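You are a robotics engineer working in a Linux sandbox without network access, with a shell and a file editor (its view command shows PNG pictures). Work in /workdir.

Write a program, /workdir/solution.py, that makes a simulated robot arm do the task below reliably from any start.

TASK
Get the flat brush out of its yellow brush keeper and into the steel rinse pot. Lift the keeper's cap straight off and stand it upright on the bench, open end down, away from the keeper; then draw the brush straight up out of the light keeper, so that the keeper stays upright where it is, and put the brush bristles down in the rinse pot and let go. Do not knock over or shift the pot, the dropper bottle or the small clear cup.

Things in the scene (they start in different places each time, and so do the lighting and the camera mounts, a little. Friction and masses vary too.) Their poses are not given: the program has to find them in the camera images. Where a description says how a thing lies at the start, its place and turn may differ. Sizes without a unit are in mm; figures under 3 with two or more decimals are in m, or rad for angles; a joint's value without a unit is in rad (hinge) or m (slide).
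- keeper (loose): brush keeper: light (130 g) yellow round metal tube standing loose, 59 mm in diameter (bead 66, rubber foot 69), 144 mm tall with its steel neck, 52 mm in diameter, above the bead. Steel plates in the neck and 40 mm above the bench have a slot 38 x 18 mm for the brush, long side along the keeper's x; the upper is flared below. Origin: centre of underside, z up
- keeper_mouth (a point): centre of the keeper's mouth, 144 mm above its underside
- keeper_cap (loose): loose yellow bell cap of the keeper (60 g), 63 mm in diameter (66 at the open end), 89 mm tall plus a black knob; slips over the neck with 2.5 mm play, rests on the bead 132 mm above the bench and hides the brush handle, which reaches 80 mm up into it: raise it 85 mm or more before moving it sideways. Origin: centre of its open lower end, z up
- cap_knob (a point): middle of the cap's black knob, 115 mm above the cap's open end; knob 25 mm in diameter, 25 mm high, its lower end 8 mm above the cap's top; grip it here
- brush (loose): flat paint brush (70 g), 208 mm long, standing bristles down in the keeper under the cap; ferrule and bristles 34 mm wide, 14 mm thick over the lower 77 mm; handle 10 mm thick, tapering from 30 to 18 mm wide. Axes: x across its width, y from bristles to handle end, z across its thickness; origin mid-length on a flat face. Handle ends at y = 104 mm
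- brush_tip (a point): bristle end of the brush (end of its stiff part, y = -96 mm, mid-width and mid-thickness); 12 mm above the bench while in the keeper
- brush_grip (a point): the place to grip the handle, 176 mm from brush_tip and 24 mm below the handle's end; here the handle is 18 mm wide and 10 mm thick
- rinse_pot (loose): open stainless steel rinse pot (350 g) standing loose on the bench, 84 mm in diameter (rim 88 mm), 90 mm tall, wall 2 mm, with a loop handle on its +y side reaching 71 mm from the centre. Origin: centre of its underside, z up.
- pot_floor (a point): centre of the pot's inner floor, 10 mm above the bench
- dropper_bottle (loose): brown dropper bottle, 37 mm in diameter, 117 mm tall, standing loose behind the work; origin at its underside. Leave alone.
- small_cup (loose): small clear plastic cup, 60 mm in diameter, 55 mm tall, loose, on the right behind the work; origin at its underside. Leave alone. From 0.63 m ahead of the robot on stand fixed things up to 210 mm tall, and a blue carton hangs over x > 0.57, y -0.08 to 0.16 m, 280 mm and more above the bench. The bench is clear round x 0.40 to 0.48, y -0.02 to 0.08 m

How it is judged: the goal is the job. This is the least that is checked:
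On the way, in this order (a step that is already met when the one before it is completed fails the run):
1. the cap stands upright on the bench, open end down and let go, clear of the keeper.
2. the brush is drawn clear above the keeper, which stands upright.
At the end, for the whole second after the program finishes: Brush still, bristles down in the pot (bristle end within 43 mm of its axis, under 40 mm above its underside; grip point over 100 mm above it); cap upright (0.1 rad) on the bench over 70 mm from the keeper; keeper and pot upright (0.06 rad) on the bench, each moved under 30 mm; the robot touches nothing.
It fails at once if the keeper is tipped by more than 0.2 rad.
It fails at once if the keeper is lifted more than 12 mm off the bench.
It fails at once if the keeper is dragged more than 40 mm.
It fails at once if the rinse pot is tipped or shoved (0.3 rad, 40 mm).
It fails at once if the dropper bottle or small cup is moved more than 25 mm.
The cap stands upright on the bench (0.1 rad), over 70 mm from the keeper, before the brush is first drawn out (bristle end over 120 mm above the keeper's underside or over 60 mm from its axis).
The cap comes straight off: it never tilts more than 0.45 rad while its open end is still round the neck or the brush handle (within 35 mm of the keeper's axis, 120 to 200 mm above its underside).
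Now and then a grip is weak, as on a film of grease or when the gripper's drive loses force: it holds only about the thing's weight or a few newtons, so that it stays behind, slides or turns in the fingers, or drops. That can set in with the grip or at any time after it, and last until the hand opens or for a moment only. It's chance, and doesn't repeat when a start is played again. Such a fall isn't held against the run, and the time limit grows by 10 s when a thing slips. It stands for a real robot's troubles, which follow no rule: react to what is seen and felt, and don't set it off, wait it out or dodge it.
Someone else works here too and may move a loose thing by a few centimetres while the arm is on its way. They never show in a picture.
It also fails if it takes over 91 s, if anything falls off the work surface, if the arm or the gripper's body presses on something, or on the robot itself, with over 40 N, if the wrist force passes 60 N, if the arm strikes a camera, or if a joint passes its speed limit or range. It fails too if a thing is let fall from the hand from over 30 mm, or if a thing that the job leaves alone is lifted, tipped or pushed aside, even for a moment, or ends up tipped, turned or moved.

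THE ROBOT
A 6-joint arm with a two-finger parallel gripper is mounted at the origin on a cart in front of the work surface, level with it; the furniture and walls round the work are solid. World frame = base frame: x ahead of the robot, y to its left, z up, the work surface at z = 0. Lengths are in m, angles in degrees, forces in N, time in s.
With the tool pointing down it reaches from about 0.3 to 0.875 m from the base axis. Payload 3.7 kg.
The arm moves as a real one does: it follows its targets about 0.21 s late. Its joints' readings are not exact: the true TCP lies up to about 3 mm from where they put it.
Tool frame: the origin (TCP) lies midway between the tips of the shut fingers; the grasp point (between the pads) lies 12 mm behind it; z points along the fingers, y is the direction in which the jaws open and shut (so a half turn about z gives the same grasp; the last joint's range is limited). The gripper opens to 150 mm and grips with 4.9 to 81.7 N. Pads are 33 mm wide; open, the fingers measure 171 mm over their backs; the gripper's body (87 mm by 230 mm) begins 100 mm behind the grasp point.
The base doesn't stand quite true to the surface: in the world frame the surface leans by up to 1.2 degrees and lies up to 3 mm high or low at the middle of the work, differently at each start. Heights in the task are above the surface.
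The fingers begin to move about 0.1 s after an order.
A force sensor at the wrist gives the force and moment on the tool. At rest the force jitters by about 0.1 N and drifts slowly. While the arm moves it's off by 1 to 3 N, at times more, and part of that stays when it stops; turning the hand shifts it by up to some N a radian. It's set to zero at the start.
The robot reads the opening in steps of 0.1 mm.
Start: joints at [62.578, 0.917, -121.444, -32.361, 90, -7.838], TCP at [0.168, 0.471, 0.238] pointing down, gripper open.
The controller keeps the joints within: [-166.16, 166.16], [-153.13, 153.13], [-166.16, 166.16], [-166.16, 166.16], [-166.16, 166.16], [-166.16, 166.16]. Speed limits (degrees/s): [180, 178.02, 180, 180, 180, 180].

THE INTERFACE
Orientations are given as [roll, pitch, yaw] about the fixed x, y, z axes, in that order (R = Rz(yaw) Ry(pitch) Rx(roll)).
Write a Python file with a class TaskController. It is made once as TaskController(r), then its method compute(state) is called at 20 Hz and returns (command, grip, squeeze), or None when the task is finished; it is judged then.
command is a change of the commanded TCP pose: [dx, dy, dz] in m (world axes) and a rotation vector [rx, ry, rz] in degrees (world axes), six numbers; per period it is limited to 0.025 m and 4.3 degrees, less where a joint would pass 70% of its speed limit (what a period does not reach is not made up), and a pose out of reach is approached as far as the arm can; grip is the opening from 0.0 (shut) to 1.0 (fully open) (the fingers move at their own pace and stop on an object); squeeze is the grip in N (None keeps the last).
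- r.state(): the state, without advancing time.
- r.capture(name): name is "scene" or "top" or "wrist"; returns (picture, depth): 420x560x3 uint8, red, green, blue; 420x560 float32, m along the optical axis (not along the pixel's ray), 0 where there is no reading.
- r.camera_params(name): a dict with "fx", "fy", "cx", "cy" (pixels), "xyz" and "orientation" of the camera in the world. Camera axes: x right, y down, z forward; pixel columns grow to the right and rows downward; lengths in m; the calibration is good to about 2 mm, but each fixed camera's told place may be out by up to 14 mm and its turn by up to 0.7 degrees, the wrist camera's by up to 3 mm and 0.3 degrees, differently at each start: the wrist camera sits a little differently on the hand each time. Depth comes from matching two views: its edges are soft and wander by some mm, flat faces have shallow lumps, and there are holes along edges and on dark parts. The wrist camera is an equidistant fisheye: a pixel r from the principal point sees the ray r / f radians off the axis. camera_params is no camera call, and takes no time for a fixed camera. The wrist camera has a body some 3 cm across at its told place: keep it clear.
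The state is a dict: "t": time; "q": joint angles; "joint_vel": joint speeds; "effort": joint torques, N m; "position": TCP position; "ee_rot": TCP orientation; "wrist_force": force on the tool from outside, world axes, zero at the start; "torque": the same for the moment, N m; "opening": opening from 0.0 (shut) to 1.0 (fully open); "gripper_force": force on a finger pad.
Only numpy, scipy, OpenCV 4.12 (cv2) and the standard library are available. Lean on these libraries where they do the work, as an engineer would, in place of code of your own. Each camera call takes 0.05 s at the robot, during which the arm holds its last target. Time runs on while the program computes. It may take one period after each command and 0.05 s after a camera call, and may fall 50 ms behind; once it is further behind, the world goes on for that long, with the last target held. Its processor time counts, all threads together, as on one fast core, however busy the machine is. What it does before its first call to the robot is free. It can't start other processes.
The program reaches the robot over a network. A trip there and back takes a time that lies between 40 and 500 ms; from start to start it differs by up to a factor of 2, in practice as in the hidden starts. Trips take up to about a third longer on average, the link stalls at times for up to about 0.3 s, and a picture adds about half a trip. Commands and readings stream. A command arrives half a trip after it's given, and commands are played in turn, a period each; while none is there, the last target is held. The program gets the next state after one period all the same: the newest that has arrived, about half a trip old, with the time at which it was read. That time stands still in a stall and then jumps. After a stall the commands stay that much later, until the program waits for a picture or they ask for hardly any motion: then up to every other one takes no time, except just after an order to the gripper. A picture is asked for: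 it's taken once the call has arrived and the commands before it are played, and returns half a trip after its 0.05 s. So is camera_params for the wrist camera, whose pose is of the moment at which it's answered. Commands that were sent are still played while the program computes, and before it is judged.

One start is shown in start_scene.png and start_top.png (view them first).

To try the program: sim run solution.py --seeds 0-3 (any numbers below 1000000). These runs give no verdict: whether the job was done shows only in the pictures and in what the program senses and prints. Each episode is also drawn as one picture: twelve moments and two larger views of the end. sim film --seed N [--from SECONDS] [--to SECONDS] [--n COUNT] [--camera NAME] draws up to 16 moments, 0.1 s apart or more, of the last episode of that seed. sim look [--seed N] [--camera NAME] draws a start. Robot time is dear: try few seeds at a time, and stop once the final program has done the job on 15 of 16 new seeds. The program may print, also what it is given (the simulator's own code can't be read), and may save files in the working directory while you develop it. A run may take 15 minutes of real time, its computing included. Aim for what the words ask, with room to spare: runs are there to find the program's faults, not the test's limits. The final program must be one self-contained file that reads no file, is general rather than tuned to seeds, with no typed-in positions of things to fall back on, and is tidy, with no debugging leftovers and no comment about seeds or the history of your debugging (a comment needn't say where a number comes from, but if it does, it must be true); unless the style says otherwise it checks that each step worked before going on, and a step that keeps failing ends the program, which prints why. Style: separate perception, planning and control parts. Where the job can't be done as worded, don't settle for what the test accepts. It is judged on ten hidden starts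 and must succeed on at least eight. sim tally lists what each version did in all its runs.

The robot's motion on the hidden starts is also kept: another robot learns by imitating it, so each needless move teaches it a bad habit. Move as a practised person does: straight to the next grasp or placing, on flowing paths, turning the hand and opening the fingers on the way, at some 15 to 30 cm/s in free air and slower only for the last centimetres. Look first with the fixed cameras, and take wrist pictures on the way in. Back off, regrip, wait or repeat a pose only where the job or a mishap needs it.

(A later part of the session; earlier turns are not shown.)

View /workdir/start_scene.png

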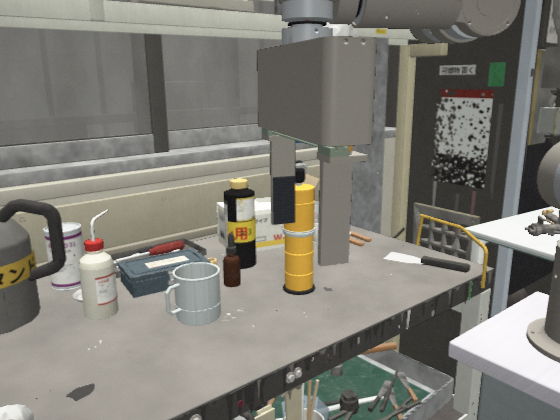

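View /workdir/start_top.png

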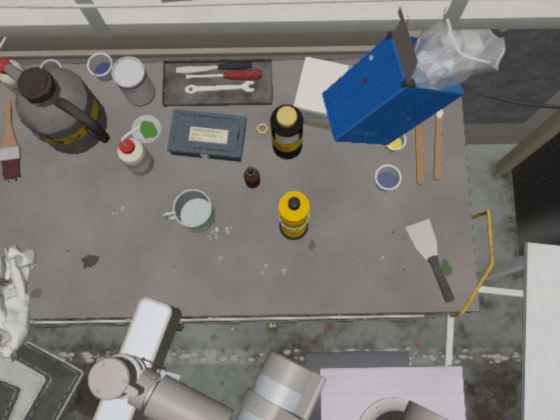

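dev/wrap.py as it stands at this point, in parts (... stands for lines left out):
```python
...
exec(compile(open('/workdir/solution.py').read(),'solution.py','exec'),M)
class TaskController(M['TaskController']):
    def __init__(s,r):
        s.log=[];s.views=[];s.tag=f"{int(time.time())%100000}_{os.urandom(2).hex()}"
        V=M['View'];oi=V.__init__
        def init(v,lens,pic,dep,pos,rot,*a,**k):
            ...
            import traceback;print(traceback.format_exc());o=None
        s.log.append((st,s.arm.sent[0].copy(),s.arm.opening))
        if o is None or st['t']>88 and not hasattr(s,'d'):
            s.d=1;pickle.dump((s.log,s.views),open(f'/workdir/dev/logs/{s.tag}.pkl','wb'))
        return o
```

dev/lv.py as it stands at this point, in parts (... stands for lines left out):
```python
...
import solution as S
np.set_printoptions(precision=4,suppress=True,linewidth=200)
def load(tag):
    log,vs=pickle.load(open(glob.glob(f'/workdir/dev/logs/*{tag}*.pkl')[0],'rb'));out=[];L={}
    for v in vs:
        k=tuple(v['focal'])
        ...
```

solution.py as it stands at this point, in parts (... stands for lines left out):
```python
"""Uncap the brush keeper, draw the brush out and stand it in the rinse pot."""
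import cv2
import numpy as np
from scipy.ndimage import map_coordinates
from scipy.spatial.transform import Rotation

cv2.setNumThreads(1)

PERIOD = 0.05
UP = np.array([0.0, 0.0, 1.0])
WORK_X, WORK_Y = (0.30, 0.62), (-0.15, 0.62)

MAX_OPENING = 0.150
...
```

```bash
cd /workdir; cat > solution.py <<'E'
"""Uncap the brush keeper, draw the brush out and stand it in the rinse pot.

The top camera gives the layout; the wrist camera refines every grasp and
placing on the way in and checks the outcome. Cap and brush go through the
same cycle - find, pick, put, check - which starts again from whatever is seen
if a grip fails or a thing falls.

Positions are in the bench frame: the world frame, levelled so that z = 0 is
the work surface. A hand pose is [x, y, z, roll, pitch, yaw] in m and degrees;
zero angles point the fingers down with the wrist camera ahead.
"""
from dataclasses import dataclass

import cv2
import numpy as np
from scipy.interpolate import CubicHermiteSpline
from scipy.ndimage import map_coordinates
from scipy.optimize import least_squares
from scipy.spatial.transform import Rotation

cv2.setNumThreads(1)

# ---------------------------------------------------------------------------
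# Sizes and shared geometry
# ---------------------------------------------------------------------------

PERIOD = 0.05
UP = np.array([0.0, 0.0, 1.0])
WORK_LOW, WORK_HIGH = np.array([0.29, -0.20]), np.array([0.625, 0.70])

SHOULDER_HEIGHT, SIDE_OFFSET = 0.2746, 0.0682
UPPER_ARM, FOREARM, WRIST_LINK, TOOL_LENGTH = 0.4156, 0.3268, 0.2126, 0.2768
MAX_OPENING, GRASP_DEPTH, PAD_HALF_WIDTH = 0.150, 0.012, 0.0165

KEEPER_RADIUS, KEEPER_HEIGHT, BEAD_RADIUS, BEAD_HEIGHT = 0.035, 0.144, 0.033, 0.132
CAP_RADIUS, CAP_LID, CAP_KNOB = 0.0315, 0.091, 0.115
BRUSH_LENGTH, BRUSH_GRIP, BRUSH_HEAD, BRUSH_SEAT = 0.200, 0.176, 0.077, 0.012
POT_RADIUS, POT_HEIGHT, POT_FLOOR, POT_HANDLE = 0.043, 0.090, 0.010, 0.071


@dataclass(frozen=True)
class Kind:
    """How one of the two things to be moved is held."""
    name: str
    length: float       # from its lower end to its top
    grip: float         # from its lower end to the grasp point
    opening: float      # of the fingers on the way in
    least_gap: float    # between the fingers while they hold it


CAP = Kind("cap", CAP_KNOB + 0.0125, CAP_KNOB, 0.066, 0.016)
BRUSH = Kind("brush", BRUSH_LENGTH, BRUSH_GRIP, 0.050, 0.005)


@dataclass
class Thing:
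    """The cap or the brush as seen."""
    kind: Kind
    foot: np.ndarray            # centre of the open end, or the bristle end
    axis: np.ndarray            # from the foot towards the end that is gripped
    flat: float | None = None   # yaw of the brush's width while it is in the keeper

    @property
    def top(self):
        return self.foot + self.kind.length * self.axis

    @property
    def tilt(self):
        return np.degrees(np.arccos(np.clip(self.axis[2], -1, 1)))

    def lean(self, yaw):
        """Angle by which the axis leans towards the given yaw."""
        return np.degrees(np.arctan2(self.axis @ heading(yaw), self.axis[2]))


class Failure(Exception):
    """The job cannot go on."""


def norm(v):
    return np.linalg.norm(v, axis=-1)


def unit(v):
    return v / norm(v)[..., None]


def apart(a, b):
    """Distance on the bench, heights aside."""
    return np.hypot(a[..., 0] - b[0], a[..., 1] - b[1])


def at(xy, z):
    return np.array([xy[0], xy[1], z])


def heading(yaw):
    return np.array([np.cos(np.radians(yaw)), np.sin(np.radians(yaw)), 0.0])


def bearing(v):
    return np.degrees(np.arctan2(v[1], v[0]))


def wrap(angle, period=360.0):
    return (angle + period / 2) % period - period / 2


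def euler(angles):
    return Rotation.from_euler("xyz", angles, degrees=True)


def hand_rotation(pose):
    return euler(pose[..., 3:] + [180.0, 0.0, 0.0])


def hand_pose(position, rotation, near_yaw):
    roll, pitch, yaw = rotation.as_euler("xyz", degrees=True)
    return np.r_[position, wrap(roll - 180), pitch, near_yaw + wrap(yaw - near_yaw)]


def in_work_area(points):
    x, y = points[..., 0], points[..., 1]
    return (x > WORK_LOW[0]) & (x < WORK_HIGH[0]) & (y > WORK_LOW[1]) & (y < WORK_HIGH[1])


def forward_kinematics(joints):
    """World position and rotation of the TCP."""
    q1, q2, q3, q4, q5, q6 = np.radians(joints)
    turn = Rotation.from_euler("z", q1)
    pitches = np.array([q2, q2 - q3, q2 - q3 + q4])
    links = np.array([UPPER_ARM, FOREARM, WRIST_LINK])
    wrist = turn.apply([links @ np.sin(pitches), SIDE_OFFSET, SHOULDER_HEIGHT + links @ np.cos(pitches)])
    flange = Rotation.from_matrix([[0, -1, 0], [0, 0, -1], [1, 0, 0]])
    rotation = turn * Rotation.from_euler("YZY", [pitches[2], q5, -q6]) * flange
    return wrist + rotation.apply(TOOL_LENGTH * UP), rotation


class Bench:
    """The work surface's place in the world frame."""
    PIVOT = at((WORK_LOW + WORK_HIGH) / 2, 0.0)

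    def __init__(self, slope=(0.0, 0.0), level=0.0):
        self.origin = self.PIVOT + level * UP
        self.tilt = Rotation.from_rotvec([slope[1], -slope[0], 0.0])

    def from_world(self, position, rotation):
        back = self.tilt.inv()
        return back.apply(position - self.origin) + self.PIVOT, back * rotation

    def to_world(self, position, rotation):
        return self.tilt.apply(position - self.PIVOT) + self.origin, self.tilt * rotation


# ---------------------------------------------------------------------------
# Perception
# ---------------------------------------------------------------------------

CELL = 0.004
MAP_LOW = WORK_LOW - 0.12
MAP_SHAPE = tuple(np.ceil((WORK_HIGH + 0.12 - MAP_LOW) / CELL).astype(int))
MAP_XY = MAP_LOW + CELL * (np.moveaxis(np.indices(MAP_SHAPE), 0, -1) + 0.5)


class Lens:
    """Pinhole or equidistant fisheye projection."""

    def __init__(self, params, fisheye):
        self.focal = np.array([params["fx"], params["fy"]])
        self.centre = np.array([params["cx"], params["cy"]])
        self.fisheye = fisheye
        self.rays = self.ray(np.dstack(np.meshgrid(np.arange(560), np.arange(420)))).astype(np.float32)

    def ray(self, pixel):
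        xy = (pixel - self.centre) / self.focal
        if self.fisheye:
            angle = np.hypot(xy[..., :1], xy[..., 1:]) + 1e-9
            xy = xy * np.tan(angle) / angle
        return np.concatenate([xy, np.ones_like(xy[..., :1])], axis=-1)

    def pixel(self, point):
        xy, z = point[..., :2], point[..., 2:]
        if self.fisheye:
            r = np.hypot(xy[..., :1], xy[..., 1:]) + 1e-9
            return self.centre + self.focal * xy * np.arctan2(r, z) / r
        return self.centre + self.focal * xy / z


class View:
    """One picture, with a point in the bench frame for each pixel."""

    def __init__(self, lens, picture, depth, position, rotation, hand=None):
        self.lens, self.hand = lens, hand
        self.eye, self.axes = position, rotation.as_matrix()
        self.points = cv2.transform(lens.rays * depth[..., None], np.c_[self.axes, self.eye])
        self.height = np.where(depth > 0, self.points[..., 2], np.nan)
        self.on_bench = (depth > 0) & in_work_area(self.points)
        self.shade = log_grey(picture)
        hsv = cv2.cvtColor(picture, cv2.COLOR_RGB2HSV)
        self.yellow = cv2.inRange(hsv, (17, 105, 70), (35, 255, 255)) > 0
        self.brown = (cv2.inRange(hsv, (0, 60, 30), (10, 200, 255))
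                      | cv2.inRange(hsv, (175, 60, 30), (180, 200, 255))) > 0

    def pixel(self, points):
        return self.lens.pixel((points - self.eye) @ self.axes)

    def shade_at(self, points):
        return sample(self.shade, self.pixel(points))

    def on_level(self, mask, z):
        """Where the rays of the masked pixels meet the height z."""
        ray = self.lens.rays[mask] @ self.axes.T
        return self.eye + ray * (z - self.eye[2]) / ray[:, 2:]

    def height_map(self, low, high):
        """Per map cell, the greatest height seen between low and high, else nan."""
        points = self.points[(self.height > low) & (self.height < high)]
        cells = np.floor((points[:, :2] - MAP_LOW) / CELL).astype(int)
        inside = np.all((cells >= 0) & (cells < MAP_SHAPE), axis=1)
        heights = np.full(MAP_SHAPE, low, np.float32)
        np.maximum.at(heights, tuple(cells[inside].T), points[inside, 2])
        return np.where(heights > np.float32(low), heights, np.nan)


def sample(image, pixels):
    return map_coordinates(image, [pixels[..., 1], pixels[..., 0]], order=1, mode="nearest")


def log_grey(picture):
    grey = cv2.cvtColor(picture, cv2.COLOR_RGB2GRAY).astype(np.float32)
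    return cv2.GaussianBlur(np.log(grey + 10), (0, 0), 0.7)


def grid(step, count, dimensions):
    ticks = step * np.arange(-count, count + 1)
    return np.stack(np.meshgrid(*[ticks] * dimensions, indexing="ij"), axis=-1).reshape(-1, dimensions)


def morph(mask, operation, size):
    return cv2.morphologyEx(mask.astype(np.uint8), operation, np.ones((size, size), np.uint8)) > 0


def blobs(mask, least_area):
    """The mask's connected parts, largest first."""
    _, labels, stats, _ = cv2.connectedComponentsWithStats(mask.astype(np.uint8))
    areas = stats[1:, cv2.CC_STAT_AREA]
    return (labels == i + 1 for i in np.argsort(-areas) if areas[i] >= least_area)


def fit_bench(lens, depth, position, rotation):
    """The plane of the work surface in a depth picture, or None if too little shows."""
    z = depth[::4, ::4]
    points = rotation.apply(lens.rays[::4, ::4][z > 0] * z[z > 0, None]) + position
    points = points[in_work_area(points) & (np.abs(points[:, 2]) < 0.05)]
    if len(points) < 600:
        return None
    design = np.c_[points[:, :2] - Bench.PIVOT[:2], np.ones(len(points))]
    plane = np.array([0.0, 0.0, np.median(points[:, 2])])
    for band in (0.015, 0.008, 0.005, 0.004):
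        flat = np.abs(design @ plane - points[:, 2]) < band
        plane = np.linalg.lstsq(design[flat], points[flat, 2], rcond=None)[0]
    return Bench(plane[:2], plane[2])


def calibrate_mount(lens, picture, position, rotation, opening):
    """The wrist camera's place on the hand, from the outline of the dark finger pads."""
    half, thickness, tip, heel = 0.0153, 0.0021, -0.002, -0.0635
    axes = rotation.as_matrix()
    outline, normals = [], []
    for side in (-1, 1):
        face = side * (opening / 2 + 0.0007)
        back = face + side * thickness
        middle = lens.pixel((np.array([0, face, (tip + heel) / 2]) - position) @ axes)
        for start, end in (((-half, face, tip), (half, face, tip)), ((-half, face, tip), (-half, face, heel)),
                           ((half, back, tip), (half, back, heel)), ((-half, back, heel), (half, back, heel))):
            edge = np.linspace(start, end, 14)[1:-1]
            pixels = lens.pixel((edge - position) @ axes)
            normal = unit(np.gradient(pixels, axis=0)[:, ::-1] * [1, -1])
            outline.append(edge)
            normals.append(normal * np.sign(np.sum((pixels - middle) * normal, axis=1, keepdims=True)))
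    outline, normals, shade = np.vstack(outline), np.vstack(normals), log_grey(picture)
    for shifts in (grid(0.001, 4, 3), grid(0.00025, 3, 3)):
        pixels = lens.pixel((outline - (position + shifts)[:, None]) @ axes)
        contrast = np.tanh(2 * (sample(shade, pixels + normals) - sample(shade, pixels - normals)))
        position = position + shifts[np.argmax(contrast.mean(axis=1))]
    return position


def find_ring(view, heights, radius, hollow, near):
    """Centre and score of the best ring of points in a height band."""
    reach = 18
    r = norm(grid(CELL, reach, 2)).reshape(2 * reach + 1, -1)
    wall, outside = np.abs(r - radius) < 0.005, np.abs(r - radius - 0.024) < 0.008
    kernel = wall / wall.sum() - outside / outside.sum() - (r < hollow) / max(np.sum(r < hollow), 1)
    score = cv2.filter2D(np.isfinite(view.height_map(*heights)).astype(np.float32), -1, kernel)
    score[~in_work_area(MAP_XY) if near is None else apart(MAP_XY, near) > 0.10] = -1
    best = np.unravel_index(np.argmax(score), MAP_SHAPE)
    return MAP_XY[best], score[best]


def snap_circle(view, centre, radius, z, width, step):
    """Shift a level circle onto the bright steel ring that the picture shows there."""
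    spokes = np.array([heading(angle) for angle in range(0, 360, 10)])
    for shifts in (grid(step, 7, 2), grid(step / 3, 2, 2)):
        centres = at(centre, z) + np.c_[shifts, np.zeros(len(shifts))]
        inner, ring, outer = (view.shade_at(centres[:, None] + (radius + d) * spokes) for d in (-width, 0, width))
        contrast = (np.tanh(3 * (ring - outer)) + np.tanh(3 * (ring - inner))).mean(axis=1)
        centre = centres[np.argmax(contrast), :2]
    return centre, contrast.max()


def find_pot(view, near=None):
    centre, score = find_ring(view, (0.025, POT_HEIGHT + 0.01), POT_RADIUS - 0.003, 0.018, near)
    if score < 0.25:
        return None
    centre, contrast = snap_circle(view, centre, POT_RADIUS, POT_HEIGHT, 0.005, 0.002)
    print("   pot", centre, score, contrast)
    return centre if contrast > 0.4 else None


def find_open_keeper(view, near):
    centre, score = find_ring(view, (BEAD_HEIGHT - 0.015, KEEPER_HEIGHT + 0.008), BEAD_RADIUS - 0.006, 0.0, near)
    if score < 0.45:
        return None
    centre, contrast = snap_circle(view, centre, BEAD_RADIUS - 0.0025, BEAD_HEIGHT, 0.005, 0.001)
    print("   keeper", centre, score, contrast)
    return centre if contrast > 0.4 else None


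def find_capped_keeper(view):
    lid = next(blobs(view.yellow & view.on_bench & (np.abs(view.height - BEAD_HEIGHT - CAP_LID) < 0.025), 80), None)
    return None if lid is None else np.median(view.points[lid], axis=0)[:2].astype(float)


def find_clutter(view, keeper, pot):
    """Bounding boxes (low xy, high xy, height) of whatever else stands on the bench."""
    heights = view.height_map(0.02, 0.25)
    other = np.isfinite(heights) & (apart(MAP_XY, keeper) > 0.07) & (apart(MAP_XY, pot) > POT_HANDLE + 0.015)
    other &= (MAP_XY[..., 0] > WORK_LOW[0] + 0.03) & (MAP_XY[..., 0] < WORK_HIGH[0] + 0.02)
    return [(MAP_XY[part].min(axis=0), MAP_XY[part].max(axis=0), np.nanmax(heights[part]) + 0.025)
            for part in blobs(morph(other, cv2.MORPH_CLOSE, 3), 10)]


def fit_cap(points, lid, axis):
    """Fit a closed cylinder to points; returns the cap and the share of points on it."""
    across = np.linalg.svd(axis[None])[2][1:]

    def distance(x):
        direction = unit(axis + x[3:] @ across)
        offsets = points - lid - x[:3]
        along = offsets @ direction
        out = np.c_[norm(offsets - along[:, None] * direction) - CAP_RADIUS, np.abs(along + CAP_LID / 2) - CAP_LID / 2]
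        return norm(np.maximum(out, 0)) + np.minimum(out.max(axis=1), 0)

    fit = least_squares(distance, np.zeros(5), loss="soft_l1", f_scale=0.002,
                        x_scale=[1, 1, 1, 20, 20], ftol=1e-3, max_nfev=15)
    axis = unit(axis + fit.x[3:] @ across)
    return Thing(CAP, lid + fit.x[:3] - CAP_LID * axis, axis), np.mean(np.abs(fit.fun) < 0.004)


def centre_on_knob(view, cap):
    """An upright cap, placed by the dark patch that its knob makes on its lid."""
    lid = view.yellow & (np.abs(view.height - cap.foot[2] - CAP_LID) < 0.008) & (apart(view.points, cap.top) < 0.04)
    if lid.sum() < 200:
        return cap
    hull = cv2.convexHull(cv2.findNonZero(lid.astype(np.uint8)))
    inside = cv2.fillConvexPoly(np.zeros(lid.shape, np.uint8), hull, 1) > 0
    z = np.median(view.height[lid]) - CAP_LID
    for patch in blobs(morph(inside & ~view.yellow, cv2.MORPH_OPEN, 5), 100):
        knob = view.on_level(patch, z + CAP_KNOB).mean(axis=0)
        if apart(knob, cap.top) < 0.008:
            return Thing(CAP, at(knob, z), UP)
    return Thing(CAP, at(cap.foot + CAP_LID * cap.axis, z), UP)


def find_cap(view, keeper):
    """The cap in any attitude: on the keeper, standing or lying."""
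    body = (apart(view.points, keeper) < KEEPER_RADIUS + 0.008) & (view.height < BEAD_HEIGHT + 0.005)
    mask = morph(view.yellow, cv2.MORPH_ERODE, 3) & view.on_bench & ~body & (view.height < 0.33)
    for blob in blobs(morph(mask, cv2.MORPH_CLOSE, 3), 200):
        points = view.points[blob & mask].astype(float)
        summit = np.percentile(points[:, 2], 90)
        points = points[points[:, 2] > summit - CAP_LID + 0.005]
        points = points[::max(1, len(points) // 300)]
        middle = np.median(points, axis=0)
        guesses = [(at(middle, summit), UP)] if summit > 0.075 else []
        guesses += [(at(middle, summit - CAP_RADIUS) + CAP_LID / 2 * heading(yaw), heading(yaw))
                    for yaw in range(0, 360, 60)]
        best, best_share = None, 0.65
        for guess in guesses:
            cap, share = fit_cap(points, *guess)
            knob_shade = view.shade_at(cap.foot + cap.axis * np.linspace(CAP_KNOB - 0.005, CAP_KNOB + 0.005, 3)[:, None])
            if share > best_share and knob_shade.mean() < np.median(view.shade[blob]) - 0.55 and cap.tilt < 105:
                best, best_share = cap, share
                if share > 0.85:
                    break
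        if best is not None:
            print("   cap", best.foot, best.axis, best_share)
            return centre_on_knob(view, best) if best.tilt < 6 else best
    return None


def find_cap_slide(view, expected):
    """How far below its expected place the held cap hangs, or None if it is not there."""
    lid = expected.foot + CAP_LID * expected.axis
    points = view.points[morph(view.yellow, cv2.MORPH_ERODE, 3) & np.isfinite(view.height)]
    points = points[norm(points - lid) < 0.05]
    return None if len(points) < 100 else -np.percentile((points - lid) @ expected.axis, 75)


def slot_yaw(view, keeper, rough):
    """Refine the brush's yaw by the straight edges of the slot plates."""
    offsets = grid(0.0007, 30, 2)
    spots = at(keeper, KEEPER_HEIGHT - 0.004) + np.c_[offsets, np.zeros(len(offsets))]
    pixels = view.pixel(spots)
    handle = sample(morph(view.brown, cv2.MORPH_DILATE, 5).astype(np.float32), pixels) > 0
    along_x, along_y = np.gradient(sample(view.shade, pixels).reshape(61, 61))
    edges = (along_x + 1j * along_y).ravel()[(norm(offsets) < 0.020) & ~handle]
    yaw = np.degrees(np.angle(np.sum(np.abs(edges) ** 2 * np.exp(4j * np.angle(edges))))) / 4
    change = wrap(yaw - rough, 90)
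    print("   yaw", rough, change)
    return rough + change if abs(change) < 15 else rough


def find_kept_brush(view, keeper):
    """The brush standing in the keeper, from the lighter end face of its handle."""
    handle = view.brown & (apart(view.points, keeper) < 0.04) & (view.height > 0.19) & (view.height < 0.30)
    if handle.sum() < 25:
        return None
    z = np.percentile(view.height[handle], 85)
    patch = next(blobs(view.brown & morph(handle & (view.height > z - 0.012), cv2.MORPH_DILATE, 7), 1))
    shades = view.shade[patch]
    lit = next(blobs(patch & (view.shade > np.mean(np.percentile(shades, [10, 90]))), 10), None)
    if lit is None:
        return None
    face = view.on_level(lit, z)
    top = face.mean(axis=0)
    rough = bearing(np.linalg.svd(face - top, full_matrices=False)[2][0])
    axis = unit(top - at(keeper, max(0.04, z - BRUSH_LENGTH)))
    print("   handle", top, len(face))
    return Thing(BRUSH, top - BRUSH_LENGTH * axis, axis, slot_yaw(view, keeper, rough))


def find_loose_brush(view):
    """The brush outside the keeper, from the line of its brown handle."""
    mask = view.brown & view.on_bench & (view.height < 0.24)
    for blob in blobs(morph(mask, cv2.MORPH_CLOSE, 5), 60):
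        points = view.points[blob & mask].astype(float)
        centre = points.mean(axis=0)
        axis = np.linalg.svd(points - centre, full_matrices=False)[2][0]
        along = (points - centre) @ axis
        aside = norm(points - centre - along[:, None] * axis)
        low, high = np.percentile(along, [1, 99])
        print("   brown", centre, axis, high - low, np.percentile(aside, 80))
        if not 0.095 < high - low < 0.16 or np.percentile(aside, 80) > 0.015:
            continue
        if abs(axis[2]) > 0.3:
            forward = axis[2] > 0
        else:
            raised = view.points[view.on_bench & (view.height > 0.005)]
            heads = [np.sum(norm(raised - centre - end * axis) < 0.02) for end in (low - 0.03, high + 0.03)]
            forward = heads[0] > heads[1]
        top, axis = (centre + high * axis, axis) if forward else (centre + low * axis, -axis)
        return Thing(BRUSH, top - BRUSH_LENGTH * axis, axis)
    return None


def find_potted_brush(view, pot):
    """The brush standing or leaning in the pot: its handle rises out of the rim."""
    mask = view.brown & (apart(view.points, pot) < 0.13) & (view.height > 0.06) & (view.height < 0.23)
    for blob in blobs(morph(mask, cv2.MORPH_CLOSE, 5), 30):
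        points = view.points[blob & mask].astype(float)
        low, high = np.percentile(points[:, 2], [5, 90])
        root, top = points[points[:, 2] <= low].mean(axis=0), points[points[:, 2] >= high].mean(axis=0)
        print("   potted", root, top, apart(root, pot))
        if top[2] > 0.14 and apart(root, pot) < POT_RADIUS + 0.005:
            axis = unit(top - root)
            return Thing(BRUSH, top - BRUSH_LENGTH * axis, axis)
    return None


class Cameras:
    """Takes pictures and works out where they were taken from."""

    def __init__(self, robot):
        self.robot = robot
        self.bench = Bench()
        params = robot.camera_params("wrist")
        state = robot.state()
        back = euler(state["ee_rot"]).inv()
        self.lens = Lens(params, fisheye=True)
        self.mount_turn = back * euler(params["orientation"])
        self.mount = calibrate_mount(self.lens, robot.capture("wrist")[0], back.apply(params["xyz"] - state["position"]),
                                     self.mount_turn, state["opening"] * MAX_OPENING)

    def top(self):
        params = self.robot.camera_params("top")
        lens, pose = Lens(params, fisheye=False), (np.array(params["xyz"]), euler(params["orientation"]))
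        picture, depth = self.robot.capture("top")
        bench = fit_bench(lens, depth, *pose)
        if bench is None:
            raise Failure("the top camera does not show the bench")
        return View(lens, picture, depth, *bench.from_world(*pose))

    def wrist(self, level_bench=False):
        """A picture from the moving hand; level_bench also measures the bench frame anew."""
        before = self.robot.state()
        picture, depth = self.robot.capture("wrist")
        position, rotation = forward_kinematics(self.joints_at_exposure(before, self.robot.state()))
        eye = position + rotation.apply(self.mount), rotation * self.mount_turn
        seen = fit_bench(self.lens, depth, *eye) or self.bench
        if level_bench:
            self.bench = seen
        # The hand's height is told better by the bench below it than by the picture's timing.
        below = at(position, 0.0), rotation
        position = position + UP * (seen.from_world(*below)[0][2] - self.bench.from_world(*below)[0][2])
        position, rotation = self.bench.from_world(position, rotation)
        return View(self.lens, picture, depth, position + rotation.apply(self.mount), rotation * self.mount_turn,
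                    hand_pose(position, rotation, 0.0))

    @staticmethod
    def joints_at_exposure(before, after):
        """A call lasts one and a half trips plus a period; the picture is taken after one trip."""
        span = after["t"] - before["t"]
        if span <= PERIOD:
            return after["q"]
        motion = CubicHermiteSpline([0, span], [before["q"], after["q"]], [before["joint_vel"], after["joint_vel"]])
        return motion(min((span - PERIOD) / 1.5 + 0.01, span))


# ---------------------------------------------------------------------------
# Planning
# ---------------------------------------------------------------------------

# Obstacles are upright rounded boxes: centre xy, half sizes xy, corner radius, bottom, top.
CARTON = (0.87, 0.04, 0.30, 0.12, 0.0, 0.28, 1.0)
BACK_ROW = (0.93, 0.25, 0.30, 0.80, 0.0, 0.0, 0.21)
ROBOT_BASE = (0.0, 0.0, 0.0, 0.0, 0.12, -0.1, 0.5)

HOVER = 0.030           # fingertips above a thing's top when the hand looks before gripping
CARRY_MARGIN = 0.032    # below a carried thing, enough for it to slide in the fingers
LINK_RADIUS = 0.055
GOOD_ROOM, LEAST_ROOM = 0.020, 0.005


def cylinder(xy, radius, top):
    return xy[0], xy[1], 0.0, 0.0, radius, 0.0, top


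def hand_outline(opening):
    """Points in the tool frame on the fingers, and on the gripper's body and camera."""
    fingers = [(x, side * (opening / 2 + out), z) for x in (-PAD_HALF_WIDTH, PAD_HALF_WIDTH)
               for side in (-1, 1) for out in (0.0, 0.011) for z in (0.0, -0.04, -0.08)]
    body = [(x, y, z) for x in (-0.0435, 0.0, 0.0435) for y in np.linspace(-0.115, 0.115, 11)
            for z in (-0.112, -0.17, -0.23)]
    camera = [(0.092, y, z) for y in (-0.041, -0.005) for z in (-0.19, -0.225)]
    return np.array(fingers), np.array(body + camera)


def solve_wrist(poses):
    """Inverse kinematics along a path: whether the arm can follow it, and points along its wrist."""
    axes = hand_rotation(poses).as_matrix()
    tool_x, tool_z = axes[:, :, 0], axes[:, :, 2]
    outer = poses[:, :3] - TOOL_LENGTH * tool_z
    q1 = np.arctan2(outer[:, 1], outer[:, 0]) - np.arcsin(np.minimum(SIDE_OFFSET / norm(outer[:, :2]), 1))
    ahead, left = np.c_[np.cos(q1), np.sin(q1), 0 * q1], np.c_[-np.sin(q1), np.cos(q1), 0 * q1]
    q5 = np.arccos(-np.sum(tool_z * left, axis=1))
    pitch = np.arctan2(-tool_z[:, 2], np.sum(tool_z * ahead, axis=1))
    link = np.sin(pitch)[:, None] * ahead + np.cos(pitch)[:, None] * UP
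    inner = outer - WRIST_LINK * link
    q6 = np.degrees(np.arctan2(-np.sum(tool_x * np.cross(-tool_z, link), axis=1), np.sum(tool_x * link, axis=1)))
    forward = np.sum(inner * ahead, axis=1)
    span = np.hypot(forward, inner[:, 2] - SHOULDER_HEIGHT)
    able = (np.all((span > 0.18) & (span < 0.72) & (forward > 0.08)) and np.all(np.abs(np.degrees(q5) - 90) < 62)
            and np.all(np.abs(q6) < 160) and np.all(np.abs(np.diff(q6)) < 120))
    return able, np.vstack([outer, (outer + inner) / 2, inner])


def distance_to(points, obstacles):
    boxes = np.array(obstacles)
    offsets = np.abs(points[:, None, :2] - boxes[:, :2]) - boxes[:, 2:4]
    aside = norm(np.maximum(offsets, 0)) - boxes[:, 4]
    above = np.maximum(points[:, None, 2] - boxes[:, 6], boxes[:, 5] - points[:, None, 2])
    return np.hypot(np.maximum(aside, 0), np.maximum(above, 0)).min()


def room_along(route, opening, obstacles):
    """The robot's least clearance along a list of poses; negative if it cannot follow them."""
    poses = np.vstack([np.linspace(a, b, 6)[1:] for a, b in zip(route, route[1:])])
    able, wrist = solve_wrist(poses)
    if not able:
        return -1.0
    axes = hand_rotation(poses).as_matrix()
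    fingers, body = ((poses[:, None, :3] + outline @ axes.transpose(0, 2, 1)).reshape(-1, 3)
                     for outline in hand_outline(opening))
    return min(distance_to(np.vstack([fingers, body]), obstacles + [ROBOT_BASE]), body[:, 2].min(),
               distance_to(wrist, obstacles) - LINK_RADIUS, wrist[:, 2].min() - LINK_RADIUS)


def first_roomy(options):
    """Of (room, choice) pairs in order of preference, the first with good room, else the roomiest."""
    best = (-1.0, None)
    for option in options:
        if option[0] >= GOOD_ROOM:
            return option
        best = max(best, option, key=lambda pair: pair[0])
    return best


def backed_off(pose, distance):
    return np.r_[pose[:3] - hand_rotation(pose).apply(distance * UP), pose[3:]]


def at_height(pose, z):
    return np.r_[pose[:2], z, pose[3:]]


def holding_pose(kind, foot, yaw, lean, slant):
    """The hand's pose on a thing that leans towards yaw; slant is its angle to the fingers."""
    axis = np.sin(np.radians(lean)) * heading(yaw) + np.cos(np.radians(lean)) * UP
    pose = backed_off(np.r_[foot + kind.grip * axis, 0.0, lean + slant, yaw], -GRASP_DEPTH)
    lowest = 0.002 + PAD_HALF_WIDTH * abs(np.sin(np.radians(pose[4])))
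    return at_height(pose, max(pose[2], lowest))


@dataclass
class Plan:
    """One pick and put."""
    kind: Kind
    slant: float        # angle between the thing and the fingers
    approach: list      # poses up to the one from which the hand looks
    grasp: np.ndarray
    lift: np.ndarray    # at carrying height, where the thing comes free
    place: np.ndarray


class Planner:
    """Knows where things stand, and chooses grasps, places and routes among them."""

    def __init__(self, keeper, pot, clutter):
        self.keeper, self.pot, self.cap = keeper, pot, None
        self.clutter = [(*(low + high) / 2, *(high - low) / 2, 0.012, 0.0, top) for low, high, top in clutter]

    def obstacles(self, kind):
        """Everything but the thing to be moved."""
        found = [CARTON, BACK_ROW, *self.clutter, cylinder(self.keeper, KEEPER_RADIUS, KEEPER_HEIGHT),
                 cylinder(self.pot, POT_RADIUS + 0.005, POT_HEIGHT)]
        if kind is CAP:
            return found + [cylinder(self.keeper, 0.015, BRUSH_SEAT + BRUSH_LENGTH)]
        return found + [cylinder(self.cap, BEAD_RADIUS, CAP.length)]

    def in_keeper(self, thing):
        return apart(thing.foot, self.keeper) < KEEPER_RADIUS and thing.top[2] > KEEPER_HEIGHT + 0.04

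    def cap_is_placed(self, cap):
        return (cap.tilt < 6 and abs(cap.foot[2]) < 0.006 and apart(cap.foot, self.keeper) > 0.10
                and apart(cap.foot, self.pot) > POT_RADIUS + BEAD_RADIUS + 0.01)

    def highest_between(self, kind, start, end, width):
        """Top of the tallest standing obstacle within width of the straight way."""
        way = np.linspace(at(start, 0.0), at(end, 0.0), 12)
        return max([box[6] for box in self.obstacles(kind) if box[5] == 0 and distance_to(way, [box]) < width],
                   default=0.0)

    def cap_spots(self, start, yaw):
        """Free places for the cap: near, yet well away from the rest, with the keeper in the camera's view."""
        spots = MAP_XY[::4, ::4].reshape(-1, 2)
        spots = spots[in_work_area(spots - [0.06, 0]) & in_work_area(spots + [0.09, 0])]
        boxes = np.array(self.clutter + [BACK_ROW])
        to_clutter = (norm(np.maximum(np.abs(spots[:, None] - boxes[:, :2]) - boxes[:, 2:4], 0))).min(axis=1)
        way = np.linspace(start[:2], spots, 8)
        free = ((apart(spots, self.keeper) > 0.15) & (apart(spots, self.pot) > 0.16) & (to_clutter > 0.10)
                & (norm(spots) > 0.39))
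        cost = (apart(spots, start) + 2 * np.maximum(0.10 - apart(way, self.pot).min(axis=0), 0)
                + np.maximum(0.04 - (self.keeper - spots) @ heading(yaw)[:2], 0))
        chosen = []
        for spot in spots[free][np.argsort(cost[free])]:
            if all(apart(spot, other) > 0.03 for other in chosen):
                chosen.append(spot)
                if len(chosen) == 5:
                    break
        return chosen

    def grips(self, thing, hand):
        """Ways (yaw, slant) to take hold of the thing, best first."""
        def turn(yaw):
            return abs(yaw - hand[5])

        if thing.flat is not None:
            yaws = [wrap(thing.flat, 180) + 90 * quarter for quarter in range(-2, 4)]
            options = [(turn(yaw) + 200 * (i % 2), yaw, 0.0) for i, yaw in enumerate(yaws)]
        elif thing.tilt < 6:
            options = [(abs(yaw), yaw, 0.0) for yaw in np.arange(-90.0, 91.0, 15.0)]
        else:
            slants = [0.0] if thing.tilt < 30 else [thing.tilt * share for share in (0.5, 0.6, 0.4, 0.72, 0.85, 1.0)]
            downhill = bearing(-thing.axis)
            options = [(turn(yaw) / 4 + 10 * rank + (100 * (i % 2) if slant else 0), yaw, slant * (-1) ** i)
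                       for i, yaw in enumerate(downhill + 180 * np.arange(-2, 3)) for rank, slant in enumerate(slants)
                       if -150 < yaw < 210]
        return [option[1:] for option in sorted(options)]

    def approach(self, thing, hand, grasp):
        """Poses that bring the open hand to where it looks at the thing from above."""
        hover = backed_off(grasp, thing.kind.length - thing.kind.grip + GRASP_DEPTH + HOVER)
        if apart(hand, hover) < 0.05 and hand[2] > hover[2] - 0.015 and np.abs(hand - hover)[3:].max() < 20:
            return [hover]
        height = max(self.highest_between(thing.kind, hand, hover, 0.07) + 0.03, hover[2] + 0.015, hand[2])
        if abs(grasp[4]) > 15:
            height = max(height, 0.22)
        return [at_height(hand, height), at_height(hover, height), hover]

    def placings(self, thing, grasp, slant):
        """(room, (lift, place)) for the ways of putting the thing down, best first."""
        kind, yaw = thing.kind, grasp[5]
        feet = [at(spot, 0.001) for spot in self.cap_spots(grasp, yaw)] if kind is CAP else [at(self.pot, POT_FLOOR + 0.002)]
        turns = sorted(np.arange(-180, 181, 20), key=abs) if slant else (0, -30, 30, -60, 60, -90, 90)
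        free = holding_pose(kind, at(self.keeper, 0.0), yaw, 0.0, slant) if self.in_keeper(thing) else grasp
        obstacles = self.obstacles(kind)
        for turn in turns:
            for foot in feet:
                place = holding_pose(kind, foot, yaw + turn, 0.0, slant)
                if not solve_wrist(place[None])[0]:
                    continue
                tallest = self.highest_between(kind, grasp, place, kind.length if slant else 0.06)
                height = max(tallest + CARRY_MARGIN + place[2] - foot[2], grasp[2] + 0.03)
                lift = at_height(free, height)
                route = [grasp, lift, at_height(place, height), place, backed_off(place, 0.05)]
                yield room_along(route, kind.opening, obstacles), (lift, place)

    def plan(self, thing, hand):
        kind = thing.kind

        def options():
            for yaw, slant in self.grips(thing, hand):
                grasp = holding_pose(kind, thing.foot, yaw, thing.lean(yaw), slant)
                approach = self.approach(thing, hand, grasp)
                room = room_along([hand, *approach, grasp], kind.opening, self.obstacles(kind))
                if room >= LEAST_ROOM:
                    room_to_put, put = first_roomy(self.placings(thing, grasp, slant))
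                    if put is not None:
                        yield min(room, room_to_put), Plan(kind, slant, approach, grasp, *put)

        room, plan = first_roomy(options())
        print("   plan", room, plan)
        if room < LEAST_ROOM:
            raise Failure(f"there is no room to take the {kind.name} from where it is")
        return plan


# ---------------------------------------------------------------------------
# Control
# ---------------------------------------------------------------------------

FREE_SPEED, CLOSE_SPEED, TOUCH_SPEED = 0.26, 0.13, 0.05
YAW_SPEED, TILT_SPEED = 70.0, 35.0
RAMP = 0.3
SQUEEZE, SLANTED_SQUEEZE = 15.0, 45.0
CONTACT_FORCE = 7.0


class Stroke:
    """A straight move with smooth ends. Strokes add up, so overlapping ones round their corner."""

    def __init__(self, change, speed):
        cruise = max(norm(change[:3]) / speed, abs(change[5]) / YAW_SPEED, norm(change[3:5]) / TILT_SPEED)
        if abs(change[4]) > 15:
            cruise = max(cruise, norm(change[3:]) / (1.3 * TILT_SPEED))
        self.change, self.clock = change, 0.0
        self.ramp = np.clip(cruise, 0.12, RAMP)
        self.cruise = max(cruise, self.ramp)

    def time_left(self):
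        return self.cruise + self.ramp - self.clock

    def done(self):
        def run_up(t):
            u = min(max(t / self.ramp, 0.0), 1.0)
            return self.ramp * (u ** 3 - u ** 4 / 2) + max(t - self.ramp, 0.0)

        return self.change * (run_up(self.clock) - run_up(self.clock - self.cruise)) / self.cruise


class Arm:
    """Turns strokes and gripper orders into commands. Its generators yield once a period."""

    def __init__(self, state):
        self.state, self.bench = state, Bench()
        self.sent = np.array(state["position"]), euler(state["ee_rot"])
        self.origin = self.goal = hand_pose(*self.sent, 0.0)
        self.strokes = []
        self.opening, self.squeeze = MAX_OPENING, SQUEEZE

    def use_bench(self, bench):
        """Change frames without moving."""
        old, new = (hand_pose(*frame.from_world(*self.sent), self.goal[5]) for frame in (self.bench, bench))
        self.bench, self.origin, self.goal = bench, self.origin + new - old, self.goal + new - old

    def measured(self):
        return hand_pose(*self.bench.from_world(self.state["position"], euler(self.state["ee_rot"])), self.goal[5])

    def gap(self):
        return self.state["opening"] * MAX_OPENING

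    def move(self, pose, speed=FREE_SPEED):
        change = pose - self.goal
        if norm(change[:3]) > 1e-4 or norm(change[3:]) > 0.05:
            self.strokes.append(Stroke(change, speed))
            self.goal = pose

    def commanded(self):
        return self.origin + sum(stroke.done() for stroke in self.strokes)

    def halt(self):
        self.origin = self.goal = self.commanded()
        self.strokes = []

    def time_left(self):
        return max([stroke.time_left() for stroke in self.strokes], default=0.0)

    def command(self):
        for stroke in self.strokes:
            stroke.clock += PERIOD
        if self.time_left() <= 0:
            self.halt()
        pose = self.commanded()
        position, rotation = self.bench.to_world(pose[:3], hand_rotation(pose))
        shift, turn = position - self.sent[0], (rotation * self.sent[1].inv()).as_rotvec(degrees=True)
        share = 1 / max(1.0, norm(shift) / 0.02, norm(turn) / 4.2)
        shift, turn = share * shift, share * turn
        self.sent = self.sent[0] + shift, Rotation.from_rotvec(turn, degrees=True) * self.sent[1]
        return np.r_[shift, turn], self.opening / MAX_OPENING, self.squeeze

    def run(self, overlap=0.0, unless=lambda: False):
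        """Play the strokes until overlap seconds are left. Halts and returns False if unless() holds."""
        while self.time_left() > overlap:
            yield
            if unless():
                self.halt()
                return False
        return True

    def settle(self, tolerance, unless=lambda: False):
        """Play the strokes and wait for the hand itself to arrive."""
        if not (yield from self.run(unless=unless)):
            return False
        for _ in range(20):
            if norm(self.measured()[:3] - self.goal[:3]) < tolerance:
                break
            yield
            if unless():
                return False
        return True

    def follow(self, route, overlap, unless=lambda: False):
        """Pass through the poses without stopping."""
        for pose in route:
            if not (yield from self.run(RAMP, unless)):
                return False
            self.move(pose)
        return (yield from self.run(overlap, unless))

    def contact(self):
        """A test for a push on the hand that was not there when it was made."""
        resting = np.array(self.state["wrist_force"])
        return lambda: norm(self.state["wrist_force"] - resting) > CONTACT_FORCE

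    def close(self, squeeze):
        start = last = self.gap()
        self.opening, self.squeeze = 0.0, squeeze
        read_at = self.state["t"]
        for _ in range(40):
            yield
            fresh = self.state["t"] > read_at + PERIOD / 2
            stopped = fresh and self.gap() < start - 0.005 and last - self.gap() < 0.0003
            if stopped or self.state["gripper_force"] > 0.8 * squeeze:
                return
            if fresh:
                last, read_at = self.gap(), self.state["t"]

    def open(self, opening):
        held, self.opening = self.gap(), opening
        for _ in range(40):
            yield
            if self.gap() > held + 0.002:
                return


# ---------------------------------------------------------------------------
# The job
# ---------------------------------------------------------------------------

ATTEMPTS = 5
LOOKOUT_HEIGHT = 0.30


class TaskController:
    def __init__(self, robot):
        self.robot = robot
        self.arm = Arm(robot.state())
        self.cameras = self.planner = None
        self.script = self.job()

    def compute(self, state):
        self.arm.state = state
        try:
            next(self.script)
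        except StopIteration:
            print("Done: the cap stands on the bench and the brush is in the pot.")
            return None
        except Failure as failure:
            print(f"Stopped: {failure}.")
            return None
        return self.arm.command()

    def job(self):
        view = yield from self.uncap(self.survey())
        yield from self.rinse(view)

    def survey(self):
        """Lay out the scene from the top camera; returns the cap."""
        self.cameras = Cameras(self.robot)
        for _ in range(ATTEMPTS):
            view = self.cameras.top()
            keeper, pot = find_capped_keeper(view), find_pot(view)
            if keeper is not None and pot is not None:
                self.planner = Planner(keeper, pot, find_clutter(view, keeper, pot))
                return Thing(CAP, at(keeper, BEAD_HEIGHT), UP)
        raise Failure("the top camera does not show the " + ("keeper" if keeper is None else "pot"))

    def uncap(self, cap):
        """Stand the cap on the bench; returns the view that shows it there."""
        for _ in range(ATTEMPTS):
            yield from self.transfer(cap)
            cap, view = yield from self.search(CAP)
            if self.planner.cap_is_placed(cap):
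                self.planner.cap = cap.foot
                return view
            print("The cap is not standing clear of the keeper: taking it again.")
        raise Failure("the cap could not be stood on the bench")

    def rinse(self, view):
        """Put the brush into the pot."""
        keeper = self.planner.keeper
        brush = self.spot(BRUSH, view) or Thing(BRUSH, at(keeper, BRUSH_SEAT), UP, self.arm.goal[5])
        for _ in range(ATTEMPTS):
            yield from self.transfer(brush)
            brush, view = yield from self.search(BRUSH)
            if find_potted_brush(view, self.planner.pot) is not None:
                yield from self.arm.settle(0.003)
                return
            print("The brush is not in the pot: taking it again.")
        raise Failure("the brush could not be put into the pot")

    def look(self, level_bench=False):
        view = self.cameras.wrist(level_bench)
        self.arm.state = self.robot.state()
        self.arm.use_bench(self.cameras.bench)
        print("look", self.arm.state["t"], view.hand)
        return view

    def note_pot(self, view):
        pot = find_pot(view, self.planner.pot)
        if pot is not None:
            self.planner.pot = pot
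        return pot is not None

    def spot(self, kind, view):
        """The cap or the brush in a wrist picture; keeps the planner's keeper up to date."""
        planner = self.planner
        if kind is CAP:
            cap = find_cap(view, planner.keeper)
            if cap is not None and cap.tilt < 6 and abs(cap.foot[2] - BEAD_HEIGHT) < 0.008:
                planner.keeper = cap.foot[:2]
            return cap
        keeper = find_open_keeper(view, planner.keeper)
        if keeper is not None:
            planner.keeper = keeper
        return find_kept_brush(view, planner.keeper) or find_potted_brush(view, planner.pot) or find_loose_brush(view)

    def search(self, kind):
        """Find the thing at rest after the hand has let go of it or lost it."""
        arm, last = self.arm, None
        sidesteps = [(-0.03, 0.08), (0.0, -0.16), (0.08, 0.08)]
        for _ in range(15):
            view = self.look()
            thing = self.spot(kind, view)
            if thing is None:
                if not sidesteps:
                    break
                lookout = np.r_[arm.goal[:2] + sidesteps.pop(0), max(arm.goal[2], LOOKOUT_HEIGHT), 0.0, 0.0, arm.goal[5]]
                route = [at_height(arm.goal, lookout[2]), lookout]
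                if room_along([arm.goal, *route], kind.opening, self.planner.obstacles(kind)) > LEAST_ROOM:
                    yield from arm.follow(route, 0.0)
                    yield from arm.settle(0.005)
                continue
            if kind is CAP and thing.tilt < 6 or last is not None and norm(thing.top - last.top) < 0.004:
                return thing, view
            last = thing
            yield from arm.run()
        raise Failure(f"the {kind.name} is not to be seen at rest")

    def transfer(self, thing):
        """One try at moving a thing; ends with the open hand above the scene, however it went."""
        plan = yield from self.pick(thing)
        if plan is not None and (yield from self.carry(plan)) and (yield from self.lower(plan)):
            yield from self.arm.open(thing.kind.opening)
            yield from self.withdraw(plan)
            return
        print(f"Lost or missed the {thing.kind.name}.", self.arm.state["t"])
        if self.arm.gap() > thing.kind.least_gap and self.arm.opening == 0:
            raise Failure(f"the {thing.kind.name} is caught on something")
        self.arm.opening = thing.kind.opening
        self.arm.move(at_height(self.arm.goal, max(self.arm.goal[2], LOOKOUT_HEIGHT if thing.kind is CAP else 0.25)))
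        yield from self.arm.settle(0.005)

    def pick(self, thing):
        """Go to the thing, correcting by wrist pictures, and grip it. Returns the plan, or None."""
        arm, kind = self.arm, thing.kind
        plan = self.planner.plan(thing, arm.goal)
        arm.opening = kind.opening
        yield from self.travel(plan.approach)
        for _ in range(2 * ATTEMPTS):
            view = self.look(level_bench=kind is CAP and thing.foot[2] > 0.1)
            thing = self.spot(kind, view)
            if thing is None:
                return None
            self.note_pot(view)
            plan = self.planner.plan(thing, arm.goal)
            error = plan.grasp - arm.goal
            if norm(error[:3]) < 0.008 and np.abs(error[3:]).max() < 10:
                arm.move(plan.grasp, TOUCH_SPEED)
                if norm(error[:3]) > 0.004:
                    yield from arm.run()
                yield from arm.close(SLANTED_SQUEEZE if plan.slant else SQUEEZE)
                print("   gap", arm.gap(), arm.state["t"])
                return plan if arm.gap() > kind.least_gap else None
            if len(plan.approach) > 1:
                yield from self.travel(plan.approach)
            elif not (yield from self.reach_in(plan)):
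                arm.move(plan.approach[-1], CLOSE_SPEED)
                yield from arm.run()
        return None

    def travel(self, route):
        """Take the empty hand to its next look, rising on the way if it starts in the open."""
        arm = self.arm
        if len(route) == 3 and apart(arm.goal, route[-1]) > 0.2 and arm.goal[2] > 0.22:
            arm.move(route[0], CLOSE_SPEED)
            arm.move(route[1])
            route = route[2:]
        yield from arm.follow(route, 0.1)

    def reach_in(self, plan):
        """From above the thing to the grasp, lining up before the fingers get beside it."""
        arm = self.arm
        direction = hand_rotation(plan.grasp).apply(UP)
        arm.move(backed_off(plan.grasp, (plan.grasp - arm.goal)[:3] @ direction), CLOSE_SPEED)
        yield from arm.run(0.35)
        arm.move(plan.grasp, CLOSE_SPEED)
        return (yield from arm.run(unless=arm.contact()))

    def dropped(self, plan):
        return self.arm.gap() < plan.kind.least_gap

    def carry(self, plan):
        """Draw the thing straight up and bring it to just above its place."""
        arm = self.arm

        def trouble():
            return self.dropped(plan) or norm(arm.state["wrist_force"]) > 25

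        arm.move(at_height(plan.lift, arm.goal[2]), TOUCH_SPEED)
        arm.move(plan.lift, 0.16)
        above = plan.place[2] + (0.04 if plan.kind is CAP else POT_HEIGHT + 0.02)
        route = [at_height(plan.place, plan.lift[2]), at_height(plan.place, min(above, plan.lift[2]))]
        return (yield from arm.follow(route, 0.15, trouble))

    def lower(self, plan):
        """Look once more at the place and the held thing, then set it down."""
        arm, place = self.arm, plan.place
        view = self.look()
        if plan.kind is CAP:
            foot = view.hand[:3] - holding_pose(CAP, np.zeros(3), place[5], 0.0, plan.slant)[:3]
            slide = find_cap_slide(view, Thing(CAP, foot, UP))
            print("   slide", slide)
            if slide is not None and slide > 0.002:
                place = at_height(place, place[2] + slide)
        else:
            if not self.note_pot(view):
                yield from arm.settle(0.003)
                self.note_pot(self.look())
            place = holding_pose(BRUSH, at(self.planner.pot, POT_FLOOR + 0.002), place[5], 0.0, plan.slant)
            arm.move(at_height(place, arm.goal[2]), CLOSE_SPEED)
            yield from arm.run(0.3)
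        touched = arm.contact()

        def stop():
            return touched() or self.dropped(plan)

        arm.move(at_height(place, place[2] + 0.012), 0.16)
        if (yield from arm.run(0.25, stop)):
            arm.move(place, TOUCH_SPEED)
            yield from arm.settle(0.003, stop)
        if self.dropped(plan):
            return False
        if arm.measured()[2] > place[2] + 0.035:
            raise Failure(f"the {plan.kind.name} met something on its way down")
        return True

    def withdraw(self, plan):
        """Back the open fingers off the thing and rise to where the camera sees it."""
        arm = self.arm
        height = BRUSH_SEAT + BRUSH_LENGTH + HOVER + 0.015
        route = [backed_off(arm.goal, 0.06)] if plan.slant else []
        route.append(at_height((route or [arm.goal])[-1], height))
        if plan.slant:
            route.append(np.r_[plan.place[:2], LOOKOUT_HEIGHT, 0.0, 0.0, plan.place[5]])
        yield from arm.follow(route, 0.1)
E
cat > dev/wrap.py <<'E'
import pickle, os, numpy as np, time
np.set_printoptions(precision=4,suppress=True,linewidth=250)
M={'__name__':'builtins'}
exec(compile(open('/workdir/solution.py').read(),'solution.py','exec'),M)
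class TaskController(M['TaskController']):
    def __init__(s,r):
        s.tag=f"{int(time.time())%100000}_{os.urandom(2).hex()}"
        s.f=open(f'/workdir/dev/logs/{s.tag}.pkl','wb')
        V=M['View'];oi=V.__init__
        def init(v,lens,pic,dep,pos,rot,*a,**k):
            oi(v,lens,pic,dep,pos,rot,*a,**k)
            pickle.dump(dict(focal=lens.focal,centre=lens.centre,fish=lens.fisheye,pic=pic,dep=dep,pos=pos,rot=rot.as_quat(),state=r.state(),args=a,kw=k),s.f)
        V.__init__=init
        print('log',s.tag)
        super().__init__(r)
    def inject(s,st,o): return o
    def compute(s,st):
        try: o=super().compute(st)
        except Exception:
            import traceback;print(traceback.format_exc());o=None
        if o is not None:o=s.inject(st,o)
        pickle.dump((st,s.arm.sent[0].copy(),s.arm.opening),s.f);s.f.flush()
        return o
E
cat > dev/lv.py <<'E'
import sys,glob;sys.path.insert(0,'/workdir')
from g import *
import solution as S
np.set_printoptions(precision=4,suppress=True,linewidth=220)
L={}
def load(tag,views=True):
    f=open(glob.glob(f'/workdir/dev/logs/*{tag}*.pkl')[0],'rb');log=[];vs=[];out=[]
    while True:
        try:x=pickle.load(f)
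        except Exception:break
        if isinstance(x,dict):vs.append(x)
        elif len(x)==2:log,vs=x
        else:log.append(x)
    for v in vs*views:
        k=tuple(v['focal'])
        if k not in L:L[k]=S.Lens(dict(fx=k[0],fy=k[1],cx=v['centre'][0],cy=v['centre'][1]),v['fish'])
        w=S.View(L[k],v['pic'],v['dep'],v['pos'],Ro.from_quat(v['rot']),*v.get('args',()),**v.get('kw',{}));w.state=v['state'];w.picture=v['pic'];out.append(w)
    return log,out
def sheet(V,name='d.png',n=4,sc=.75):
    ims=[cv2.putText(cv2.resize(v.picture[:340,:,::-1],None,fx=sc,fy=sc,interpolation=cv2.INTER_AREA),f"{i} {v.state['t']:.1f}",(5,18),0,.6,(0,255,255),2) for i,v in enumerate(V)]
    ims+=[ims[0]*0]*(-len(ims)%n)
    cv2.imwrite(name,np.vstack([np.hstack(ims[i:i+n]) for i in range(0,len(ims),n)]))
E
cd dev; cat > v.py <<'E'
from lv import *
import time
for t in('ceee','bb42','851d'):
    log,V=load(t)
    st=log[100][0];print(S.forward_kinematics(st['q'])[0]-st['position'],(S.forward_kinematics(st['q'])[1]*S.euler(st['ee_rot']).inv()).magnitude())
    k=S.find_capped_keeper(V[0]);p=S.find_pot(V[0]);c=S.find_clutter(V[0],k,p);print(k,p,*c,sep='\n')
    P=S.Planner(k,p,c);t0=time.time();P.plan(S.Thing(S.CAP,S.at(k,.132),S.UP),np.array([.168,.471,.238,0,0,70.]));print(time.time()-t0)
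    for i in(1,2,5):
        t0=time.time();c=S.find_cap(V[i],k);print(i,c and c.foot,time.time()-t0)
        if i==2:k=c.foot[:2]
    for i in(4,5,6,8):
        t0=time.time();kk=S.find_open_keeper(V[i],k);b=S.find_kept_brush(V[i],k if kk is None else kk);print(i,b and (b.foot,b.axis,b.flat),time.time()-t0);S.find_pot(V[i],p)
E
python3 v.py
```

```text
[-0.     -0.     -0.0001] 7.780587260749153e-16
   pot [0.4833 0.466 ] 0.7683712 0.550848
[0.4664 0.2297]
[0.4833 0.466 ]
(array([ 0.56, -0.05]), array([0.644, 0.01 ]), np.float32(0.27457386))
(array([0.616, 0.542]), array([0.644, 0.622]), np.float32(0.18056823))
(array([0.604, 0.282]), array([0.644, 0.322]), np.float32(0.11369792))
(array([0.388, 0.802]), array([0.444, 0.818]), np.float32(0.08544001))
(array([0.532, 0.186]), array([0.564, 0.262]), np.float32(0.07345933))
(array([ 0.324, -0.318]), array([ 0.4 , -0.31]), np.float32(0.07376762))
(array([0.324, 0.802]), array([0.368, 0.818]), np.float32(0.11442374))
(array([0.64 , 0.198]), array([0.644, 0.23 ]), np.float32(0.1966483))
(array([0.604, 0.11 ]), array([0.628, 0.122]), np.float32(0.26840517))
(array([0.324, 0.526]), array([0.332, 0.55 ]), np.float32(0.06437249))
(array([ 0.324, -0.134]), array([ 0.34 , -0.118]), np.float32(0.04892586))
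   plan 0.03125386059841683 Plan(kind=Kind(name='cap', length=0.1275, grip=0.115, opening=0.066, least_gap=0.016), slant=0.0, approach=[array([ 0.168 ,  0.471 ,  0.3045,  0.    ,  0.    , 70.    ]), array([0.4664, 0.2297, 0.3045, 0.    , 0.    , 0.    ]), array([0.4664, 0.2297, 0.2895, 0.    , 0.    , 0.    ])], grasp=array([0.4664, 0.2297, 0.235 , 0.    , 0.    , 0.    ]), lift=array([0.4664, 0.2297, 0.347 , 0.    , 0.    , 0.    ]), place=array([0.38 , 0.098, 0.104, 0.   , 0.   , 0.   ]))
0.025287151336669922
   cap [0.4705 0.2229 0.1331] [0.0102 0.0008 0.9999] 0.9519230769230769
1 [0.472  0.2234 0.1326] 0.06954026222229004
   cap [0.4683 0.2242 0.1329] [0.0013 0.0075 1.    ] 0.9683544303797469
2 [0.4689 0.2252 0.1325] 0.043706417083740234
   cap [0.3907 0.1115 0.0006] [-0.0007  0.0062  1.    ] 0.9657320872274143
5 [0.3911 0.1116 0.0002] 0.04224801063537598
   keeper [0.4653 0.221 ] 0.96683544 1.3547592
   handle [0.4649 0.221  0.2119] 111
   yaw -42.641537517704876 1.7870834771775321
4 (array([0.4654, 0.221 , 0.0119]), array([-0.0026,  0.0003,  1.    ]), np.float64(-40.854454040527344)) 0.03711247444152832
   pot [0.4833 0.4607] 0.26902175 0.19295126
   keeper [0.469 0.226] 0.87 1.3640475
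   handle [0.4683 0.226  0.2127] 345
   yaw -38.80692371725463 -1.6116134226379515
5 (array([0.4691, 0.226 , 0.0127]), array([-0.004 ,  0.0002,  1.    ]), np.float64(-40.41853713989258)) 0.03675055503845215
   keeper [0.469 0.225] 0.9368354 1.4421169
   handle [0.4687 0.2263 0.2121] 224
   yaw -41.911485054075335 3.291318275510882
6 (array([0.469 , 0.2248, 0.0121]), array([-0.0016,  0.0075,  1.    ]), np.float64(-38.62016677856445)) 0.03797602653503418
   pot [0.474  0.4673] 0.7565492 0.680115
   keeper [0.4697 0.2263] 0.8541772 1.3707821
   handle [0.4702 0.2269 0.2122] 283
   yaw 136.18750471254165 2.397761400739597
8 (array([0.4696, 0.2262, 0.0122]), array([0.0033, 0.0032, 1.    ]), np.float64(138.58526611328125)) 0.03875470161437988
   pot [0.4733 0.4673] 0.62002635 1.0443012
[-0.     -0.     -0.0001] 6.974027163051882e-16
   pot [0.3953 0.2987] 0.6729084 0.38800442
Traceback (most recent call last):
  File "/workdir/dev/v.py", line 6, in <module>
    k=S.find_capped_keeper(V[0]);p=S.find_pot(V[0]);c=S.find_clutter(V[0],k,p);print(k,p,*c,sep='\n')
                                                      ~~~~~~~~~~~~~~^^^^^^^^^^
  File "/workdir/solution.py", line 338, in find_clutter
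    other = np.isfinite(heights) & (apart(MAP_XY, keeper) > 0.07) & (apart(MAP_XY, pot) > POT_HANDLE + 0.015)
                                                                     ~~~~~^^^^^^^^^^^^^
  File "/workdir/solution.py", line 90, in apart
    return np.hypot(a[..., 0] - b[0], a[..., 1] - b[1])
                                ~^^^
TypeError: 'NoneType' object is not subscriptable
```

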